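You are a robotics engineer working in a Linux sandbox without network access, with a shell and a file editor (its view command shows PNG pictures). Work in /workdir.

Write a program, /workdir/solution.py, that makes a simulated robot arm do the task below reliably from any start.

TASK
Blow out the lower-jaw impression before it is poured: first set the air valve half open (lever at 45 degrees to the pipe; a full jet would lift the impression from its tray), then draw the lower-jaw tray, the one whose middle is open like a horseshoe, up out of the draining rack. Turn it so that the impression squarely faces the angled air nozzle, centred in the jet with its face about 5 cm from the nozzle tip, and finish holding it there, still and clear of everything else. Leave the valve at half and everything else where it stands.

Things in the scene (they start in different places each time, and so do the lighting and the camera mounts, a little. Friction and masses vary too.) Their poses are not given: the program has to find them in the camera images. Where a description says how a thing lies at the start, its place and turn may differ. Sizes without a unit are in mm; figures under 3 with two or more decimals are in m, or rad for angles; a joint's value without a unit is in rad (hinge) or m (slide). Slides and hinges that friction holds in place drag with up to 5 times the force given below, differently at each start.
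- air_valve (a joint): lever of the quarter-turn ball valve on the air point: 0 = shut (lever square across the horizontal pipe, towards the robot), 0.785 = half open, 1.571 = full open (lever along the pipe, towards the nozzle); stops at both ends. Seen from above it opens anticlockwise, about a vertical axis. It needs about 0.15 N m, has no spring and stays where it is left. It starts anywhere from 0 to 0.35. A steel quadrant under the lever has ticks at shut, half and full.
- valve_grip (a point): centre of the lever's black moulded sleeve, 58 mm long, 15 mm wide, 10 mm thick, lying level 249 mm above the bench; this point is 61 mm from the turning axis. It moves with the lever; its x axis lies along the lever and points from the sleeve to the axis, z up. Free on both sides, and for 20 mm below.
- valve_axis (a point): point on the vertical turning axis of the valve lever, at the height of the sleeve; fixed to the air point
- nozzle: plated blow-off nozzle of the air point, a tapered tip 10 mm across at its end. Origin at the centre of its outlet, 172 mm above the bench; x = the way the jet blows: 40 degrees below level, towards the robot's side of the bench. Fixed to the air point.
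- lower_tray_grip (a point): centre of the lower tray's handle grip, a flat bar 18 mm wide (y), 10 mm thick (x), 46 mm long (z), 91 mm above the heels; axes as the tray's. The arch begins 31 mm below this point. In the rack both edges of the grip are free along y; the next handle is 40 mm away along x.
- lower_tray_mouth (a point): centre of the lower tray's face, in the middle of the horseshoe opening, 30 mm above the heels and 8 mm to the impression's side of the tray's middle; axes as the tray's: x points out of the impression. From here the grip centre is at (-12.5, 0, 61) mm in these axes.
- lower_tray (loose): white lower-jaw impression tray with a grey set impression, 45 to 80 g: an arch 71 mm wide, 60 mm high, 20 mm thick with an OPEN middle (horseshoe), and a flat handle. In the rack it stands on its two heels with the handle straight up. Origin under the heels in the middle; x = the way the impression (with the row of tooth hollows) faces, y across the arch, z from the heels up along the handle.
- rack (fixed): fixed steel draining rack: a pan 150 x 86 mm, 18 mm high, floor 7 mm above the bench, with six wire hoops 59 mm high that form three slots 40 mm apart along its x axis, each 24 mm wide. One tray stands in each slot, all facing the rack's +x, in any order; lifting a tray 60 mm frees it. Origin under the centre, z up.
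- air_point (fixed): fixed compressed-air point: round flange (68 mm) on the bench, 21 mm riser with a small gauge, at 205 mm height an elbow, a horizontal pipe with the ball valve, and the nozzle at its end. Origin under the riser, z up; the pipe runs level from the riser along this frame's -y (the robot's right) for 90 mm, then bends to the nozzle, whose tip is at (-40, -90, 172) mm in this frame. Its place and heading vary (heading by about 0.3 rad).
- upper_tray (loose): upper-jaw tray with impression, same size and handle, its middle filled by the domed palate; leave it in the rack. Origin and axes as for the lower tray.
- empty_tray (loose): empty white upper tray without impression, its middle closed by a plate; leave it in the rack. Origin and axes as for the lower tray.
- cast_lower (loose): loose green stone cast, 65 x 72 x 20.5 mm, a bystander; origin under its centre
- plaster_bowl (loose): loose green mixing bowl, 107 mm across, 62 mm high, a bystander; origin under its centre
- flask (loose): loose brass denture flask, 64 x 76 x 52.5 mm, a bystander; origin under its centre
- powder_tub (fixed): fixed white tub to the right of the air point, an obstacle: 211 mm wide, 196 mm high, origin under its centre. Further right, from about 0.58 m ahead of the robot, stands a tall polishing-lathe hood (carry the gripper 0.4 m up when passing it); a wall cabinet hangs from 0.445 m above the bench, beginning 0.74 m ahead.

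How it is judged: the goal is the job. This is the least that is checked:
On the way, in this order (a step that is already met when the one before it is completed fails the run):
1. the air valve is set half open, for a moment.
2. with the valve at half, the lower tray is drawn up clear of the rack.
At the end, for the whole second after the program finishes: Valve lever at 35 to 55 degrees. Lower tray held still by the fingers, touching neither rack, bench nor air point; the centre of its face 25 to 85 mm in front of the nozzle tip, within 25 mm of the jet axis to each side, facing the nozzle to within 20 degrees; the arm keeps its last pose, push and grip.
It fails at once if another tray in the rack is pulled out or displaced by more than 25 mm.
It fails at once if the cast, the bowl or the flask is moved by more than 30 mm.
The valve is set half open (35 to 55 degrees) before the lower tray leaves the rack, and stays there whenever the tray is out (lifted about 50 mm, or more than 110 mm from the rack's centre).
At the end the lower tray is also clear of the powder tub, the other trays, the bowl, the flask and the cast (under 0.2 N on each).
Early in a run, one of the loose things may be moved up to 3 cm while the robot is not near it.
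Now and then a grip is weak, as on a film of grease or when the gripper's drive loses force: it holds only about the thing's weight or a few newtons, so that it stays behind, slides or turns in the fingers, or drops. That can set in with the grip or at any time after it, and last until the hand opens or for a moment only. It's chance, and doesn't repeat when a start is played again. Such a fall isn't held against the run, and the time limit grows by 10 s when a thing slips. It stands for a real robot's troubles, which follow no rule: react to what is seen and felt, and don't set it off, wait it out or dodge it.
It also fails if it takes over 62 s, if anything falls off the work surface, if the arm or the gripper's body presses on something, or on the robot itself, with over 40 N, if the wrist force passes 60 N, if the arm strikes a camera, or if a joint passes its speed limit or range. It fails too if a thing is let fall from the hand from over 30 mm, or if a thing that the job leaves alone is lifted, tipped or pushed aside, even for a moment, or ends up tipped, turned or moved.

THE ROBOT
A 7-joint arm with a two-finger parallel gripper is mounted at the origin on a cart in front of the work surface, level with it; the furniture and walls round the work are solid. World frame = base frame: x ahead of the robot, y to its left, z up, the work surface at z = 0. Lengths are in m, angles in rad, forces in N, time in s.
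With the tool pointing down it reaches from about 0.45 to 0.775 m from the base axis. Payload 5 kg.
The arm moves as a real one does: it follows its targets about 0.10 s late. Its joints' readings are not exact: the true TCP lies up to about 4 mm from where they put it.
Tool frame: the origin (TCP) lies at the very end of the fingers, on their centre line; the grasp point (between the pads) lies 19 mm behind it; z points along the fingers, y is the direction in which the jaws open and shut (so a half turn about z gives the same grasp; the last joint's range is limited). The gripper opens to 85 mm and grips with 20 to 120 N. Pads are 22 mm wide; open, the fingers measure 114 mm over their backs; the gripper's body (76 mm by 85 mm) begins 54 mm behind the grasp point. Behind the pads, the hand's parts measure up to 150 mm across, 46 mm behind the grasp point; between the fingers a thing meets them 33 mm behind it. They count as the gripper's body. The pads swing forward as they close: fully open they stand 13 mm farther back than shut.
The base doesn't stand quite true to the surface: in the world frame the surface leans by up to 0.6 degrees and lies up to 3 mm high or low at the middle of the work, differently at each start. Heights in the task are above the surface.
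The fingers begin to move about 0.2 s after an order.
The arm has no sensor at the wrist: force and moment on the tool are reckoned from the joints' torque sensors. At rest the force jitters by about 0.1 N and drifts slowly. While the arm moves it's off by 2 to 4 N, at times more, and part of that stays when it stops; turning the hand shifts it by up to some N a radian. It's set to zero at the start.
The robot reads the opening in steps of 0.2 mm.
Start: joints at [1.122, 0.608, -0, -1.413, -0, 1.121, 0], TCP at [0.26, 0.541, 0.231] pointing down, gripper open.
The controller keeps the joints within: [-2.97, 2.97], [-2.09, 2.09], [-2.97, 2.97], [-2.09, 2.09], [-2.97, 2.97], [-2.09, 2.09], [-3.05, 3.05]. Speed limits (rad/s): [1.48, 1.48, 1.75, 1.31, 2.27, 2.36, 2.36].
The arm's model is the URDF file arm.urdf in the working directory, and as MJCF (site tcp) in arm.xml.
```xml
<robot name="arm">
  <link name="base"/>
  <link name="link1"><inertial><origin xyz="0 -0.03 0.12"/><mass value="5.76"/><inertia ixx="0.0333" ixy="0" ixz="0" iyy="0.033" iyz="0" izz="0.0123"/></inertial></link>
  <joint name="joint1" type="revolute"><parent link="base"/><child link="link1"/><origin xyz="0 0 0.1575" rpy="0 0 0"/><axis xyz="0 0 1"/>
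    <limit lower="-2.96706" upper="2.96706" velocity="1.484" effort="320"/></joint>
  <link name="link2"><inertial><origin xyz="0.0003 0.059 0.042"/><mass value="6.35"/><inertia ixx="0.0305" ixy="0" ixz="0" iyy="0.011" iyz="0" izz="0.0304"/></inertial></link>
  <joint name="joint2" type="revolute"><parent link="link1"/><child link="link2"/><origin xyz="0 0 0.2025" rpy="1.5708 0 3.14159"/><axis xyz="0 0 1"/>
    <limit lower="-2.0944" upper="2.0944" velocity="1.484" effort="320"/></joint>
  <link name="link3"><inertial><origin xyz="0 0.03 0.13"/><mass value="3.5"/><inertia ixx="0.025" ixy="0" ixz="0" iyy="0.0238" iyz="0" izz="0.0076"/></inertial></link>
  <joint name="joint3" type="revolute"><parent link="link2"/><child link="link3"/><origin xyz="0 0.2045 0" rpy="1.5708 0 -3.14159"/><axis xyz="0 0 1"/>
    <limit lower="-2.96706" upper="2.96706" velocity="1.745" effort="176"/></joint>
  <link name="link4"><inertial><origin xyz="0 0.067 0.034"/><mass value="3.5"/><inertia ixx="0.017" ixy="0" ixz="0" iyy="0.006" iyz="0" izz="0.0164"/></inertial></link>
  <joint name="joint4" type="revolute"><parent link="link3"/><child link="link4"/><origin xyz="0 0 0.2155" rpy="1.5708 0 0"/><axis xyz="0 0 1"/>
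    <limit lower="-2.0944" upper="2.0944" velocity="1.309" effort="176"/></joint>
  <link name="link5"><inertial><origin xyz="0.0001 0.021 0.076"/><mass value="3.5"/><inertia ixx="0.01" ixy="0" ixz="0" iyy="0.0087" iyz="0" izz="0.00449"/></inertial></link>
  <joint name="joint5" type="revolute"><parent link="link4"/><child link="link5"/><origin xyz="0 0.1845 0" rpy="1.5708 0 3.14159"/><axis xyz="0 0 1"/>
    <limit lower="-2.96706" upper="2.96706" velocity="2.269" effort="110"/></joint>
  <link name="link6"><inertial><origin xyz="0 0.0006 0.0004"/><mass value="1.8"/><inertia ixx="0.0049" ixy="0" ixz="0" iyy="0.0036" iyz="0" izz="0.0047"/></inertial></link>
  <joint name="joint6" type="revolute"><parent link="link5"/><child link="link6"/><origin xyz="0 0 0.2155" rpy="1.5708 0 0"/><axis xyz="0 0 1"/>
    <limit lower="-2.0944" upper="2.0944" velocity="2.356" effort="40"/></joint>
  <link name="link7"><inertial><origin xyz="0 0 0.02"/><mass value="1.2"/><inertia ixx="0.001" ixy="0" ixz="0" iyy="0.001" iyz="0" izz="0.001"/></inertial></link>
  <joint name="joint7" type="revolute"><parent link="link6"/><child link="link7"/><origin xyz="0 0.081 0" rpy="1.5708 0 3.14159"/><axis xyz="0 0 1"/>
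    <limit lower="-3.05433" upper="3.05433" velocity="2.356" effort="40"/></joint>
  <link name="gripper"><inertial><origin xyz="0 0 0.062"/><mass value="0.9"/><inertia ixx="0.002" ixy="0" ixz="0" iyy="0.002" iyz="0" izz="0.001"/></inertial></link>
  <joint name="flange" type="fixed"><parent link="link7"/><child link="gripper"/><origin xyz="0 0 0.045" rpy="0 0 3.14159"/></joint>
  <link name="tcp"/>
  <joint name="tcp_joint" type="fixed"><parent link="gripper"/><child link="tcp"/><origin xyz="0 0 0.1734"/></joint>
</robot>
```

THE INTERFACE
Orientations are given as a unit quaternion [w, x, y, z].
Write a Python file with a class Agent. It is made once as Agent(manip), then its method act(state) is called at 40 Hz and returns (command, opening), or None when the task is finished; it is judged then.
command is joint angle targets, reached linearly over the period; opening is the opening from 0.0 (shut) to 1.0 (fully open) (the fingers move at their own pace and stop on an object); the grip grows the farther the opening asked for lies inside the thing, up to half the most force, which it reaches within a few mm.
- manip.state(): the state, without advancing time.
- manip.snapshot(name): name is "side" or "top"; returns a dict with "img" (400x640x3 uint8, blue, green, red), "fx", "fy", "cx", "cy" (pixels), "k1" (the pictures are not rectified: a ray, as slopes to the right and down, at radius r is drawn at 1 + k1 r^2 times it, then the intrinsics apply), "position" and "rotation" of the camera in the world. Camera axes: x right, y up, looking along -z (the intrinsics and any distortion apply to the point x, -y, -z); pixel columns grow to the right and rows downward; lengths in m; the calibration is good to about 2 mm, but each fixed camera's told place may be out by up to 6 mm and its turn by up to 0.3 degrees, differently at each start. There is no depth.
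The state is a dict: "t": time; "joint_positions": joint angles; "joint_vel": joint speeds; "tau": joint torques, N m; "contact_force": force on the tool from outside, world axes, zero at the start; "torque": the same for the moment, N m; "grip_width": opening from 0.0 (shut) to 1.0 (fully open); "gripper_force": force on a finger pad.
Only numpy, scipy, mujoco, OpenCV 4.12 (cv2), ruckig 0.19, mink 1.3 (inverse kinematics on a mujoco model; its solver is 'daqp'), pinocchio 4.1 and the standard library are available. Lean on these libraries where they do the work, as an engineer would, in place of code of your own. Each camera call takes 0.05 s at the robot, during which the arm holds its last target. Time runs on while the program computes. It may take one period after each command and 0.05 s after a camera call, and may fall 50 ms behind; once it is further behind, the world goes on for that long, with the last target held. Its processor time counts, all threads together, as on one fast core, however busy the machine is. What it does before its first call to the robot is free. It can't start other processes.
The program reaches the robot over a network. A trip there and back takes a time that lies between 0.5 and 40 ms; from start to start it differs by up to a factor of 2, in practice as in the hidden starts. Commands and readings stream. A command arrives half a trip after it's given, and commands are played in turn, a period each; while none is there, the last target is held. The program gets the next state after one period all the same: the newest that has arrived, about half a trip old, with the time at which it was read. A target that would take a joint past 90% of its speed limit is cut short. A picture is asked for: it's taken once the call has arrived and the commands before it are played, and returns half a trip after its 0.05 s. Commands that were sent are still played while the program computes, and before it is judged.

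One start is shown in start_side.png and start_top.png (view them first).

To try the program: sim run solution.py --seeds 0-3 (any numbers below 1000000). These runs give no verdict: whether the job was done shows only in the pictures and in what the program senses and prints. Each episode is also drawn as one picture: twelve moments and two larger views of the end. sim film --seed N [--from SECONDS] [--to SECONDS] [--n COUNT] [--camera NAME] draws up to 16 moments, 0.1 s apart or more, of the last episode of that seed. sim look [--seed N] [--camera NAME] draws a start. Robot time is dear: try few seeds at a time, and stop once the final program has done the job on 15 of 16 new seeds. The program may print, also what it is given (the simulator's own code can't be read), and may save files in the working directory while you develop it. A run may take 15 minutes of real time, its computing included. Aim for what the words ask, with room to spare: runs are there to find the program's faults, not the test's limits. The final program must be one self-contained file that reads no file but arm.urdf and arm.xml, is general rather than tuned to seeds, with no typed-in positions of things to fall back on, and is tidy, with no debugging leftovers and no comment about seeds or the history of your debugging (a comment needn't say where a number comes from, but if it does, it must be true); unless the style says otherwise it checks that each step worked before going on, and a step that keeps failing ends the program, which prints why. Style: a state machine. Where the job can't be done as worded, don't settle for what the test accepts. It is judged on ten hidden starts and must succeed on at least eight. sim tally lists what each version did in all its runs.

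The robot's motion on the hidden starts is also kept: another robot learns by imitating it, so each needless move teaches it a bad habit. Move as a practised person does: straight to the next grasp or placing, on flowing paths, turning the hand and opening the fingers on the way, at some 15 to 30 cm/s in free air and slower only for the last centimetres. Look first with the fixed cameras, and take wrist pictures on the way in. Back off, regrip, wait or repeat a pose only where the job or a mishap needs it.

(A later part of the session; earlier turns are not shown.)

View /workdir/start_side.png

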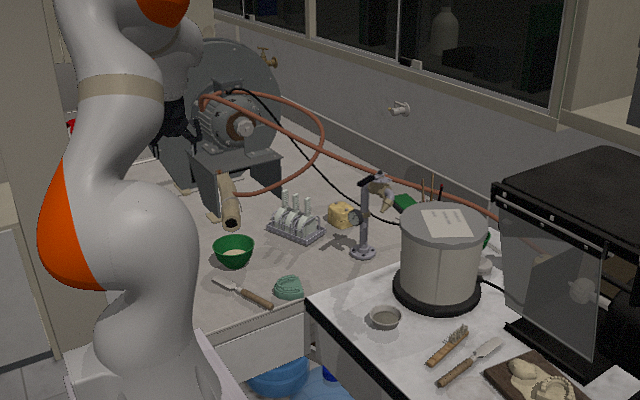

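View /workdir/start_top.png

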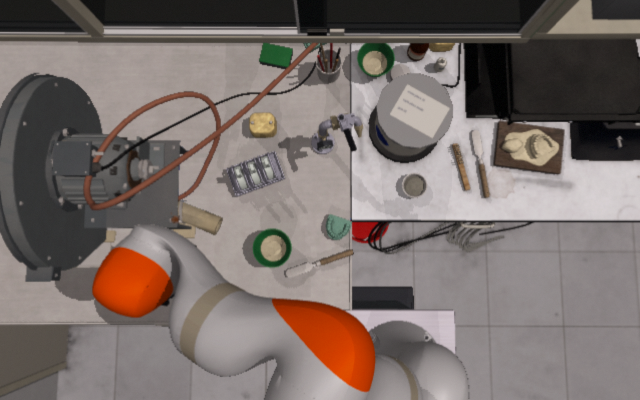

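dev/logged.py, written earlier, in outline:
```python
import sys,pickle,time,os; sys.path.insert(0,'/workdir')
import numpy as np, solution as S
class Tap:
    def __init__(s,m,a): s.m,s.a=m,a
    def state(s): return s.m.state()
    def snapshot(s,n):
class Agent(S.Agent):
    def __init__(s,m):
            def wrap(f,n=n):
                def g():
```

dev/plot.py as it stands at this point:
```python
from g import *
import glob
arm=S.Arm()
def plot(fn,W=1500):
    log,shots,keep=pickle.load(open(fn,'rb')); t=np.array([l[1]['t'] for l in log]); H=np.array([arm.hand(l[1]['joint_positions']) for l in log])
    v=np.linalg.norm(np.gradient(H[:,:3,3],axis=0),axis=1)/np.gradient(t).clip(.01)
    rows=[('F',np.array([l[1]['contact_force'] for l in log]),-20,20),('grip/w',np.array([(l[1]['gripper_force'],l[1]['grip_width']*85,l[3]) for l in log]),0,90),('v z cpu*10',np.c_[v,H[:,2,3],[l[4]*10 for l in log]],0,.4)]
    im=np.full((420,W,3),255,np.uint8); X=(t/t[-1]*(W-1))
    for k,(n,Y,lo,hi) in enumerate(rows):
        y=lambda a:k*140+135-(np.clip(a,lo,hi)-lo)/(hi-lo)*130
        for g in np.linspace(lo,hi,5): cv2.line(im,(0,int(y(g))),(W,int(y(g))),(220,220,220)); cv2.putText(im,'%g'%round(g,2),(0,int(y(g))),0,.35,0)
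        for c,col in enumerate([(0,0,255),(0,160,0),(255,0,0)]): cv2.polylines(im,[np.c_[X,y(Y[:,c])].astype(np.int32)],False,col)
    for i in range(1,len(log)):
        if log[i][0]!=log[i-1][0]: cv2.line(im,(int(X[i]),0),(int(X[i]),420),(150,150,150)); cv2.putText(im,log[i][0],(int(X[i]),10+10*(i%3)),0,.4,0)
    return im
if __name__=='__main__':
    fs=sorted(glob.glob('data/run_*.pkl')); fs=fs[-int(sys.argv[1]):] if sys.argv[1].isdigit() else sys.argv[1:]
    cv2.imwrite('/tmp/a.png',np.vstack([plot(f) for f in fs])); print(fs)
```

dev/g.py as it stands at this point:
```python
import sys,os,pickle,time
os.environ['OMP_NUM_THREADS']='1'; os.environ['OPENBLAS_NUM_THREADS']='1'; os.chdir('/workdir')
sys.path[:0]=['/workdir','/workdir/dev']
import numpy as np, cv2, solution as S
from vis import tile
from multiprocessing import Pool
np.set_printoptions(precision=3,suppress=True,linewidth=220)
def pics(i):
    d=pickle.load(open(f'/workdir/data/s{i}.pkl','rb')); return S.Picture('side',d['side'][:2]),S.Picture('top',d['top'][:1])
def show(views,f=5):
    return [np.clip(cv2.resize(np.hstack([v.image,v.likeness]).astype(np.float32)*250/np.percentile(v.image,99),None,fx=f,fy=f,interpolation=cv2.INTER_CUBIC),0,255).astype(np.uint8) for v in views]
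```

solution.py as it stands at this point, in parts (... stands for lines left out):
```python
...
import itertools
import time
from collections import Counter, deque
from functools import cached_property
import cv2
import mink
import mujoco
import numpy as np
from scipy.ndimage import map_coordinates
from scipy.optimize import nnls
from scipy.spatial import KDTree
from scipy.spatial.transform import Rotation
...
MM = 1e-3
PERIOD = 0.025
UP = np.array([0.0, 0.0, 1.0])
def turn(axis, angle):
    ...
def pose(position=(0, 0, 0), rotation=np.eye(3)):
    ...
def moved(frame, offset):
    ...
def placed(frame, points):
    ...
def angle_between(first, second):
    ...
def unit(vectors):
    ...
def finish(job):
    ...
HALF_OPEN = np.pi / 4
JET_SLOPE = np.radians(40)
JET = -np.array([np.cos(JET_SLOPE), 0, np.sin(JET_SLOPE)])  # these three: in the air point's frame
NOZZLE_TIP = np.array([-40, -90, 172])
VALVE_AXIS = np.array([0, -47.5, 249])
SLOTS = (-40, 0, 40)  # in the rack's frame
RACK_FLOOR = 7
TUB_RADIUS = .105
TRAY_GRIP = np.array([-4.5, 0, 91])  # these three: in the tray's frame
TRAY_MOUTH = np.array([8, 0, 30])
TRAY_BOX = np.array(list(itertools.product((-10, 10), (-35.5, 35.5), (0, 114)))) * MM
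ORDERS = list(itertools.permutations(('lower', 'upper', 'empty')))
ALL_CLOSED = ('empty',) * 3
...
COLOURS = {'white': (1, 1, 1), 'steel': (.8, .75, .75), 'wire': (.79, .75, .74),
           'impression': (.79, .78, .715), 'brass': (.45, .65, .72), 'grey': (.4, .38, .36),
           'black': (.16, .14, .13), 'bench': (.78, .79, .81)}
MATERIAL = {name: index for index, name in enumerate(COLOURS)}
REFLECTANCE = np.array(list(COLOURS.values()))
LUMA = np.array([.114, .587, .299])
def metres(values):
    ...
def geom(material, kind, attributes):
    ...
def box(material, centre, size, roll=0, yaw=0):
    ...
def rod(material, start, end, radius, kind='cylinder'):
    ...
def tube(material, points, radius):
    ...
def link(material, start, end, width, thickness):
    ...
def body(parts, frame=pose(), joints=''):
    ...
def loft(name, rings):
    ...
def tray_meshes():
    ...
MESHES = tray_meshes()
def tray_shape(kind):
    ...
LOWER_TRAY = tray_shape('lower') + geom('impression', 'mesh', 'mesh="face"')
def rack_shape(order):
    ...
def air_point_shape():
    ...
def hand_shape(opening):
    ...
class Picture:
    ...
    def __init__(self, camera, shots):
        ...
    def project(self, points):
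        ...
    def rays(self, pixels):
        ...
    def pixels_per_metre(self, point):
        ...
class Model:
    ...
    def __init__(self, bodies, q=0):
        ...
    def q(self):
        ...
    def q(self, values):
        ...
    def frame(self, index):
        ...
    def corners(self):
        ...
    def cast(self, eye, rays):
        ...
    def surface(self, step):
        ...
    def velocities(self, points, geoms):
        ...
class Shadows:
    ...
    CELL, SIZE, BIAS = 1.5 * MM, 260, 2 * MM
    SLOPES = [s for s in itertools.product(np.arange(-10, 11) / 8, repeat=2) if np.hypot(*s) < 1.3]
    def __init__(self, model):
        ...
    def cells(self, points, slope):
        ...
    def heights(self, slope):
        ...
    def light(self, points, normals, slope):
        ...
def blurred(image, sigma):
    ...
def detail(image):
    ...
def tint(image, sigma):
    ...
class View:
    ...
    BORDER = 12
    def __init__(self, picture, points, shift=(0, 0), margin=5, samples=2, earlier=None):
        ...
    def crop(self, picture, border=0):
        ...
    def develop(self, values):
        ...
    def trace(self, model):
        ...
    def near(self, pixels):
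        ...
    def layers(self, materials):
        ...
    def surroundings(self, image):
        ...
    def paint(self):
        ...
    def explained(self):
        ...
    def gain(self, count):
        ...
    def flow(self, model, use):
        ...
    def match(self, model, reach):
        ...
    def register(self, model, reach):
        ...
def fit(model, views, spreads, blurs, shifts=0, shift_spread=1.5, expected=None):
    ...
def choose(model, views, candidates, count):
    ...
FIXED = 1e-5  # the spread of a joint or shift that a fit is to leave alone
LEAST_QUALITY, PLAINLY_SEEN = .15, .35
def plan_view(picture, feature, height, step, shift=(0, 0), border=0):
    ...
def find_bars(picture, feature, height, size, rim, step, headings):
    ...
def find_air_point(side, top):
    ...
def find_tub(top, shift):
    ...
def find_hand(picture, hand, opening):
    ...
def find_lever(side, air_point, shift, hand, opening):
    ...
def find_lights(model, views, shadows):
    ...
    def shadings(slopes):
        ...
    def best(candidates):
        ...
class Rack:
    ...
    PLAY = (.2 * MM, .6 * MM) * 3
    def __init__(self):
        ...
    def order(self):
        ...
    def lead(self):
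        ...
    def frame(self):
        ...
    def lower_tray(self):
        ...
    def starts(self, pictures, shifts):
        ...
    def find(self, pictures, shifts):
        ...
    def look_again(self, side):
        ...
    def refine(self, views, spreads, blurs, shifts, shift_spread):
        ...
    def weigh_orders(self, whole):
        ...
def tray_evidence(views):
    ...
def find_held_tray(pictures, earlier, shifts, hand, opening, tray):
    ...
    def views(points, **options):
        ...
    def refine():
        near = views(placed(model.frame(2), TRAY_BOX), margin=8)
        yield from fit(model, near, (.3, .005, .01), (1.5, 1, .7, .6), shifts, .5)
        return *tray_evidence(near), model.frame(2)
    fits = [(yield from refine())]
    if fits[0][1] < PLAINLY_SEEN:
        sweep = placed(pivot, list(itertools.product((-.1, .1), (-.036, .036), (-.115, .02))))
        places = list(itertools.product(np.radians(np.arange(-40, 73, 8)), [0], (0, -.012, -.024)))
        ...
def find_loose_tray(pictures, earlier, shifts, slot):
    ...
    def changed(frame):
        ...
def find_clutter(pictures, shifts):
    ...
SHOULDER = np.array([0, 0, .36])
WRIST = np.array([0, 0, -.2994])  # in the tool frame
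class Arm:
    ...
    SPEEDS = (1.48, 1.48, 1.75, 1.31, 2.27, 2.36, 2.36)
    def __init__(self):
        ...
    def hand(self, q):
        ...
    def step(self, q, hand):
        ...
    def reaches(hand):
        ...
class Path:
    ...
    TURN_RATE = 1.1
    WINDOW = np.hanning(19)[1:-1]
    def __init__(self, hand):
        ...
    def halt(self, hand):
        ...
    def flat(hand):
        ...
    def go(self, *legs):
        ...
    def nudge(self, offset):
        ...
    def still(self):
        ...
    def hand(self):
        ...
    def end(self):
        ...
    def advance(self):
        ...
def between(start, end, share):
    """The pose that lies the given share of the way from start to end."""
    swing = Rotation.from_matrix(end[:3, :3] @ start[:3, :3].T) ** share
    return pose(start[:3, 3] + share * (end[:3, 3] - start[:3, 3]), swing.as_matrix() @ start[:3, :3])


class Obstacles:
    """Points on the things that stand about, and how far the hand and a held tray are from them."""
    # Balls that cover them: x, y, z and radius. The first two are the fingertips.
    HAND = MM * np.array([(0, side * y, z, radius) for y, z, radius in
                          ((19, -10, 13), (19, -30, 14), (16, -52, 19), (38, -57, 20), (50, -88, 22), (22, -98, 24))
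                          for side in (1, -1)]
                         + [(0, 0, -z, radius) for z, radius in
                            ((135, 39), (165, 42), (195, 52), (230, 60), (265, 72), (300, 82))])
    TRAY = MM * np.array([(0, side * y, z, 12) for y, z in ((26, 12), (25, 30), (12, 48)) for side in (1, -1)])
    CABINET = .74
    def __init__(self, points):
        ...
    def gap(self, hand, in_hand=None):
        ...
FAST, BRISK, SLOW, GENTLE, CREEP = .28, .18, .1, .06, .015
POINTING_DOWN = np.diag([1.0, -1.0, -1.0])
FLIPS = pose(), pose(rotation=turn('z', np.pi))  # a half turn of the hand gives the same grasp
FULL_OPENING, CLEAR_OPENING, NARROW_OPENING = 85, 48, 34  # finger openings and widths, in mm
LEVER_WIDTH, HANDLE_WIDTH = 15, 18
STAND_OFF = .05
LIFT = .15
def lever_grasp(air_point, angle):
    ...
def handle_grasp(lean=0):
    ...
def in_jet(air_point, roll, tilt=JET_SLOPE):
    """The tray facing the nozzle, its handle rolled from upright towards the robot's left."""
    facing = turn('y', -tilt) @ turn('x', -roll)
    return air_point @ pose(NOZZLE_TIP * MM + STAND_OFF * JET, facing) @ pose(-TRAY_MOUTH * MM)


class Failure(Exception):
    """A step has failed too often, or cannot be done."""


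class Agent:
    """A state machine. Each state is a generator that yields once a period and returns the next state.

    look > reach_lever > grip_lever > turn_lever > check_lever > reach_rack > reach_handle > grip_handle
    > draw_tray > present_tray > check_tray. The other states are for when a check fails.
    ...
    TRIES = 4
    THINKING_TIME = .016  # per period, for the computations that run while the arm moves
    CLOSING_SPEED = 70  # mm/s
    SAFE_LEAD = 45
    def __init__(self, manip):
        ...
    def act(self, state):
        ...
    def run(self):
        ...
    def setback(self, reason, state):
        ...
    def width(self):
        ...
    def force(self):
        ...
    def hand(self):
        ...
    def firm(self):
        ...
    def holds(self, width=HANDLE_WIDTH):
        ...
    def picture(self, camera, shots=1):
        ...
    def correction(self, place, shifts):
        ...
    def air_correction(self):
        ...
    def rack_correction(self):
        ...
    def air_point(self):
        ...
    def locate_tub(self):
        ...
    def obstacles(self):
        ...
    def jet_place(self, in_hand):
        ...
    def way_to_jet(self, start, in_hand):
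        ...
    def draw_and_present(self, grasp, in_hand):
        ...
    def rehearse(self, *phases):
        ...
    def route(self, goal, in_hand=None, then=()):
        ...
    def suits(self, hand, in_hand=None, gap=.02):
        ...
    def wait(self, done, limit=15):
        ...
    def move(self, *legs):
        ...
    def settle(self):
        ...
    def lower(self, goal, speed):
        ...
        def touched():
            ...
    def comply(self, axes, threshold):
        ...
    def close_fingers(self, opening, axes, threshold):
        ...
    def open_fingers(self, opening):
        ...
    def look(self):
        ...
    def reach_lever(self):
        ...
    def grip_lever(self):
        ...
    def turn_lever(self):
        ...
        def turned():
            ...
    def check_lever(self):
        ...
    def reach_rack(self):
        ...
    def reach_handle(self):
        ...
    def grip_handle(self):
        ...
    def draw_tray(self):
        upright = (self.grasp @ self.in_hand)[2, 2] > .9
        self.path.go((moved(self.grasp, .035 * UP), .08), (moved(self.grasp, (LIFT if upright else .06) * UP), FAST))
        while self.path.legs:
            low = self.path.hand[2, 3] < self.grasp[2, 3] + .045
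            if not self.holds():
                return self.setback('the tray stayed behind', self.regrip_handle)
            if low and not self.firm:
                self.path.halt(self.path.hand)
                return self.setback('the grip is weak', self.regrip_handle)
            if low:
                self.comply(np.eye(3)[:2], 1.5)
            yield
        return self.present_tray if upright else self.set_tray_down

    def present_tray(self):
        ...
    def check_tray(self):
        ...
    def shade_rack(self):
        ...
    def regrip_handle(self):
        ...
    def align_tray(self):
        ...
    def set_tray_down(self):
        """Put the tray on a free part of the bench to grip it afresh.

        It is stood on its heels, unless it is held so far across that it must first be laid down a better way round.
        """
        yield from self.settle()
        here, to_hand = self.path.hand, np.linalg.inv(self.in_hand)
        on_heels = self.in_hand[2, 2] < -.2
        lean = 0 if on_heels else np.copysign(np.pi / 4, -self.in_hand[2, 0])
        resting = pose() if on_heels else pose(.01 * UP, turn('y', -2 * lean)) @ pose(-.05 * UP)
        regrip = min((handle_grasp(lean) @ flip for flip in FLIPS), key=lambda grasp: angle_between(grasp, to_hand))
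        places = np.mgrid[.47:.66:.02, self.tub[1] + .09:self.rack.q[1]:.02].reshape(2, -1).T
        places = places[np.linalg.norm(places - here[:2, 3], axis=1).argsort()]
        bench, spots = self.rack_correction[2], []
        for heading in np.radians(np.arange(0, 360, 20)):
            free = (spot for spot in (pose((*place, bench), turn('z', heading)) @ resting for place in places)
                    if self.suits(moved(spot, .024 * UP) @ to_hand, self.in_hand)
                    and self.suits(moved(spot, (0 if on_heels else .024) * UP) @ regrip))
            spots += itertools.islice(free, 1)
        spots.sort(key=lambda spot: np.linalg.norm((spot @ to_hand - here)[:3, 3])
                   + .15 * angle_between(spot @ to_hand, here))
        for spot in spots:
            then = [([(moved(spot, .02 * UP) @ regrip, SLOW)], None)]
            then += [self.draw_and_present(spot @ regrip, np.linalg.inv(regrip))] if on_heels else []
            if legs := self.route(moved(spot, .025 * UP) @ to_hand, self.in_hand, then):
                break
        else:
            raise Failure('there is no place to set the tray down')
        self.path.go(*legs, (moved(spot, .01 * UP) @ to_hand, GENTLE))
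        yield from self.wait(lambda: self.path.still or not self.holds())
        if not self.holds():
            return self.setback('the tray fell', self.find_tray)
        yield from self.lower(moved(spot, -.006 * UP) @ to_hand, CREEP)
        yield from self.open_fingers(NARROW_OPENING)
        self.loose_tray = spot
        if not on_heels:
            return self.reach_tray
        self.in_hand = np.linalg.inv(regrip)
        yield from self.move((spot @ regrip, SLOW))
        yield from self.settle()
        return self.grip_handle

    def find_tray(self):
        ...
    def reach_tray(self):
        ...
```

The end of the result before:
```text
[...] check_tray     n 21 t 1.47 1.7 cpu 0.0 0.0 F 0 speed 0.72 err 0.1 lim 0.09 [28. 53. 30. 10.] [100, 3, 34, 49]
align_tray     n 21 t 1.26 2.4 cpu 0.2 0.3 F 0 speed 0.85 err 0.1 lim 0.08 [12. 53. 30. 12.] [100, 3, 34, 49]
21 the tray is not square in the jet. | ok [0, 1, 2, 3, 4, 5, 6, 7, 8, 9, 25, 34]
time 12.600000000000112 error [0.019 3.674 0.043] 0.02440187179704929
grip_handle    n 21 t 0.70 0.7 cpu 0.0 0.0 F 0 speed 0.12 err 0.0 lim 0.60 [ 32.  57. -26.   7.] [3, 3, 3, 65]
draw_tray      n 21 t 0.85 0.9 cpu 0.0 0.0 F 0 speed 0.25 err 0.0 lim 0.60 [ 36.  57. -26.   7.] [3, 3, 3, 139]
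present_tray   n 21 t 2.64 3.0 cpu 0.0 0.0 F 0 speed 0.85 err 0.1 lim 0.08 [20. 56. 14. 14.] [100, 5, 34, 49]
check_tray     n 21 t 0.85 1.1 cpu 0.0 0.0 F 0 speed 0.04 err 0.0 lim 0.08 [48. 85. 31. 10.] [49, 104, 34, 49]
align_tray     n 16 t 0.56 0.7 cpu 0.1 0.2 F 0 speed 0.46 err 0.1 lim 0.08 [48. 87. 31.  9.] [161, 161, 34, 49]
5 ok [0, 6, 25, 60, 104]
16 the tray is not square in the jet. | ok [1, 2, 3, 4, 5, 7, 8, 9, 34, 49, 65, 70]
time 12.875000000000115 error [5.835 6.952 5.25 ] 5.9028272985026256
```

```bash
cd /workdir && export OMP_NUM_THREADS=1 && python - <<'E'
s=open('solution.py').read()
def sub(a,b):
    global s
    assert s.count(a)==1,a; s=s.replace(a,b)
sub("(0, side * y, z, 12) for y, z in ((26, 12), (25, 30), (12, 48))","(0, side * y, z, 15) for y, z in ((27, 11), (24, 30), (11, 47))")
s=s.replace(".024",".026").replace("moved(spot, .025 * UP) @ to_hand","moved(spot, .026 * UP) @ to_hand")
print([l for l in s.splitlines() if '.026' in l])
s=s.replace("(0, -.012, -.026)","(0, -.012, -.024)")
open('solution.py','w').write(s)
E
cat > dev/mishap.py <<'E'
# Development only: provokes one mishap per run by overriding the finger command during the first carry.
import sys; sys.path.insert(0,'/workdir/dev')
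import logged, solution as S, numpy as np, json
PLAN=json.load(open('/workdir/dev/plan.json'))
class Agent(logged.Agent):
    t0=None; over=False; w=17.9
    def act(s,st):
        r=super().act(st)
        if r and s.t0 is None and s.name=='present_tray':
            s.kind,t,s.T=min(PLAN,key=lambda p:np.hypot(p[0]-s.air_joints[0],p[1]-s.air_joints[1]))[2:]; s.t0=st['t']+t; print('PROVOKED',s.kind,'at',s.t0)
        if r and s.t0 and st['t']>s.t0 and not s.over:
            s.over=s.opening>20 or st['t']>s.t0+s.T
            if s.kind=='loose': return r[0],18.7/85
            if st['t']>s.t0+.4: s.w+=np.clip(.003*(st['gripper_force']-2.5),-.01,.01)
            return r[0],s.w/85
        return r
E
python - <<'E'
import pickle,json
F=pickle.load(open('/workdir/dev/fit2.pkl','rb'))
P={3:('weak',.4,99),90:('loose',2.4,.45),30:('loose',.5,.45),20:('loose',.8,.45)}
json.dump([[*F[i]['air'][:2],*v] for i,v in P.items()],open('/workdir/dev/plan.json','w'))
E
sim run dev/mishap.py --seeds 3,20,30,90 | grep -v "_lever\| look "; python dev/plot.py 4; sim tally | tail -2
```

View /tmp/a.png

```text
['        places = list(itertools.product(np.radians(np.arange(-40, 73, 8)), [0], (0, -.012, -.026)))', '                    if self.suits(moved(spot, .026 * UP) @ to_hand, self.in_hand)', '                    and self.suits(moved(spot, (0 if on_heels else .026) * UP) @ regrip))', '            if legs := self.route(moved(spot, .026 * UP) @ to_hand, self.in_hand, then):']
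seed 3: ran (21.27 s, 0.88 s of it while the program computed)
  peaks (forces smoothed over 0.04 s; joint_speed as a share of its limit): {'wrist_N': 16.44, 'joint_speed': 0.67}
  printed:
    4.99 reach_rack w=47.9 lever=0.814 jobs=1
    6.34 reach_handle w=47.9 lever=0.814 jobs=0
    7.24 grip_handle w=47.9 lever=0.814 jobs=0
    8.29 draw_tray w=17.1 lever=0.814 jobs=0
    9.14 present_tray w=17.1 lever=0.814 jobs=0
    PROVOKED weak at 9.5417
    9.82 check_tray w=17.7 lever=0.814 jobs=0
    At 11.0 s: the grip is weak.
    10.99 set_tray_down w=17.9 lever=0.814 jobs=0
    15.39 grip_handle w=33.9 lever=0.814 jobs=0
    15.94 draw_tray w=16.8 lever=0.814 jobs=0
    16.79 present_tray w=16.8 lever=0.814 jobs=0
    19.17 check_tray w=16.8 lever=0.814 jobs=0
    Done: the valve is half open and the lower tray is held in the jet.
    air [ 0.633  0.31  -0.167  0.362] order ('lower', 'empty', 'upper') lead 570 q 0.59 hand [-0.44161554  0.93348516]
    data/run_226627_13779.pkl
seed 20: ran (20.77 s, 0.9 s of it while the program computed)
  peaks (forces smoothed over 0.04 s; joint_speed as a share of its limit): {'wrist_N': 30.3, 'joint_speed': 0.73}
  printed:
    5.30 reach_rack w=47.9 lever=0.783 jobs=0
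    6.57 reach_handle w=47.9 lever=0.783 jobs=0
    7.49 grip_handle w=47.9 lever=0.783 jobs=0
    8.47 draw_tray w=17.1 lever=0.783 jobs=0
    9.32 present_tray w=17.1 lever=0.783 jobs=0
    PROVOKED loose at 10.116700000000002
    10.39 check_tray w=18.1 lever=0.783 jobs=0
    At 11.6 s: the grip is weak.
    11.58 set_tray_down w=17.3 lever=0.783 jobs=0
    15.49 grip_handle w=33.9 lever=0.783 jobs=0
    16.04 draw_tray w=17.1 lever=0.783 jobs=0
    16.89 present_tray w=17.1 lever=0.783 jobs=0
    18.59 check_tray w=17.1 lever=0.783 jobs=0
    Done: the valve is half open and the lower tray is held in the jet.
    air [0.569 0.221 0.043 0.245] order ('upper', 'empty', 'lower') lead 241 q 0.46 hand [-1.08800669  0.32661569]
    data/run_226636_13778.pkl
seed 30: ran (38.92 s, 4.02 s of it while the program computed)
  peaks (forces smoothed over 0.04 s; joint_speed as a share of its limit): {'wrist_N': 21.44, 'joint_speed': 0.85}
  printed:
    5.21 reach_rack w=47.9 lever=0.787 jobs=0
    At 5.2 s: the trays are hard to tell apart.
    5.21 shade_rack w=47.9 lever=0.787 jobs=0
    Taking the likeliest tray; it leads by 82.
    8.51 reach_handle w=47.9 lever=0.787 jobs=0
    9.46 grip_handle w=47.9 lever=0.787 jobs=0
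    10.66 draw_tray w=17.1 lever=0.787 jobs=0
    11.51 present_tray w=17.1 lever=0.787 jobs=0
    PROVOKED loose at 12.0083
    12.28 check_tray w=18.1 lever=0.787 jobs=0
    At 13.2 s: the tray fell.
    13.23 find_tray w=9.1 lever=0.787 jobs=0
    16.41 reach_tray w=33.9 lever=0.787 jobs=0
    23.80 grip_handle w=33.9 lever=0.787 jobs=0
    24.38 draw_tray w=16.0 lever=0.787 jobs=0
    24.93 set_tray_down w=16.0 lever=0.787 jobs=0
    31.57 grip_handle w=33.9 lever=0.787 jobs=0
    At 32.2 s: the fingers did not close on the handle.
    32.23 find_tray w=9.1 lever=0.787 jobs=0
    36.30 reach_tray w=33.9 lever=0.787 jobs=0
    Stopped: the tray lies where the hand cannot get at its handle.
    air [ 0.642  0.257 -0.094  0.213] order ('empty', 'lower', 'upper') lead 82 q 0.53 hand [-1.51232236 -0.82457863]
    data/run_226668_13780.pkl
seed 90: ran (24.35 s, 1.58 s of it while the program computed)
  peaks (forces smoothed over 0.04 s; joint_speed as a share of its limit): {'wrist_N': 15.78, 'joint_speed': 0.84}
  printed:
    5.33 reach_rack w=47.9 lever=0.785 jobs=1
    6.61 reach_handle w=47.9 lever=0.785 jobs=0
    7.53 grip_handle w=47.9 lever=0.785 jobs=0
    8.28 draw_tray w=17.1 lever=0.785 jobs=0
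    9.13 present_tray w=17.1 lever=0.785 jobs=0
    PROVOKED loose at 11.5333
    11.81 check_tray w=17.5 lever=0.785 jobs=0
    At 13.0 s: the tray is not square in the jet.
    12.96 align_tray w=16.0 lever=0.785 jobs=0
    12.96 set_tray_down w=16.0 lever=0.785 jobs=0
    18.32 grip_handle w=33.9 lever=0.785 jobs=0
    18.88 draw_tray w=17.1 lever=0.785 jobs=0
    19.73 present_tray w=17.1 lever=0.785 jobs=0
    20.70 check_tray w=17.7 lever=0.785 jobs=0
    At 21.7 s: the tray is not square in the jet.
    21.72 align_tray w=16.8 lever=0.785 jobs=0
    22.34 check_tray w=16.8 lever=0.785 jobs=0
    Done: the valve is half open and the lower tray is held in the jet.
    air [ 0.553  0.22  -0.021  0.13 ] order ('upper', 'empty', 'lower') lead 137 q 0.20 hand [-2.36767693  1.3855352 ]
    data/run_226636_13782.pkl
seed 3 drawn, picture: /workdir/pics/film_34_3.png
seed 20 drawn, picture: /workdir/pics/film_34_20.png
seed 30 drawn, picture: /workdir/pics/film_34_30.png
seed 90 drawn, picture: /workdir/pics/film_34_90.png
4 run
['data/run_226627_13779.pkl', 'data/run_226636_13778.pkl', 'data/run_226636_13782.pkl', 'data/run_226668_13780.pkl']
version 6, dev/mishap.py: 4 runs, on seeds 3,20,30,90; peak wrist force 30 N, highest fall 47 mm, largest shift of a thing to be left alone 2 mm
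The program as it stands hasn't run.
```

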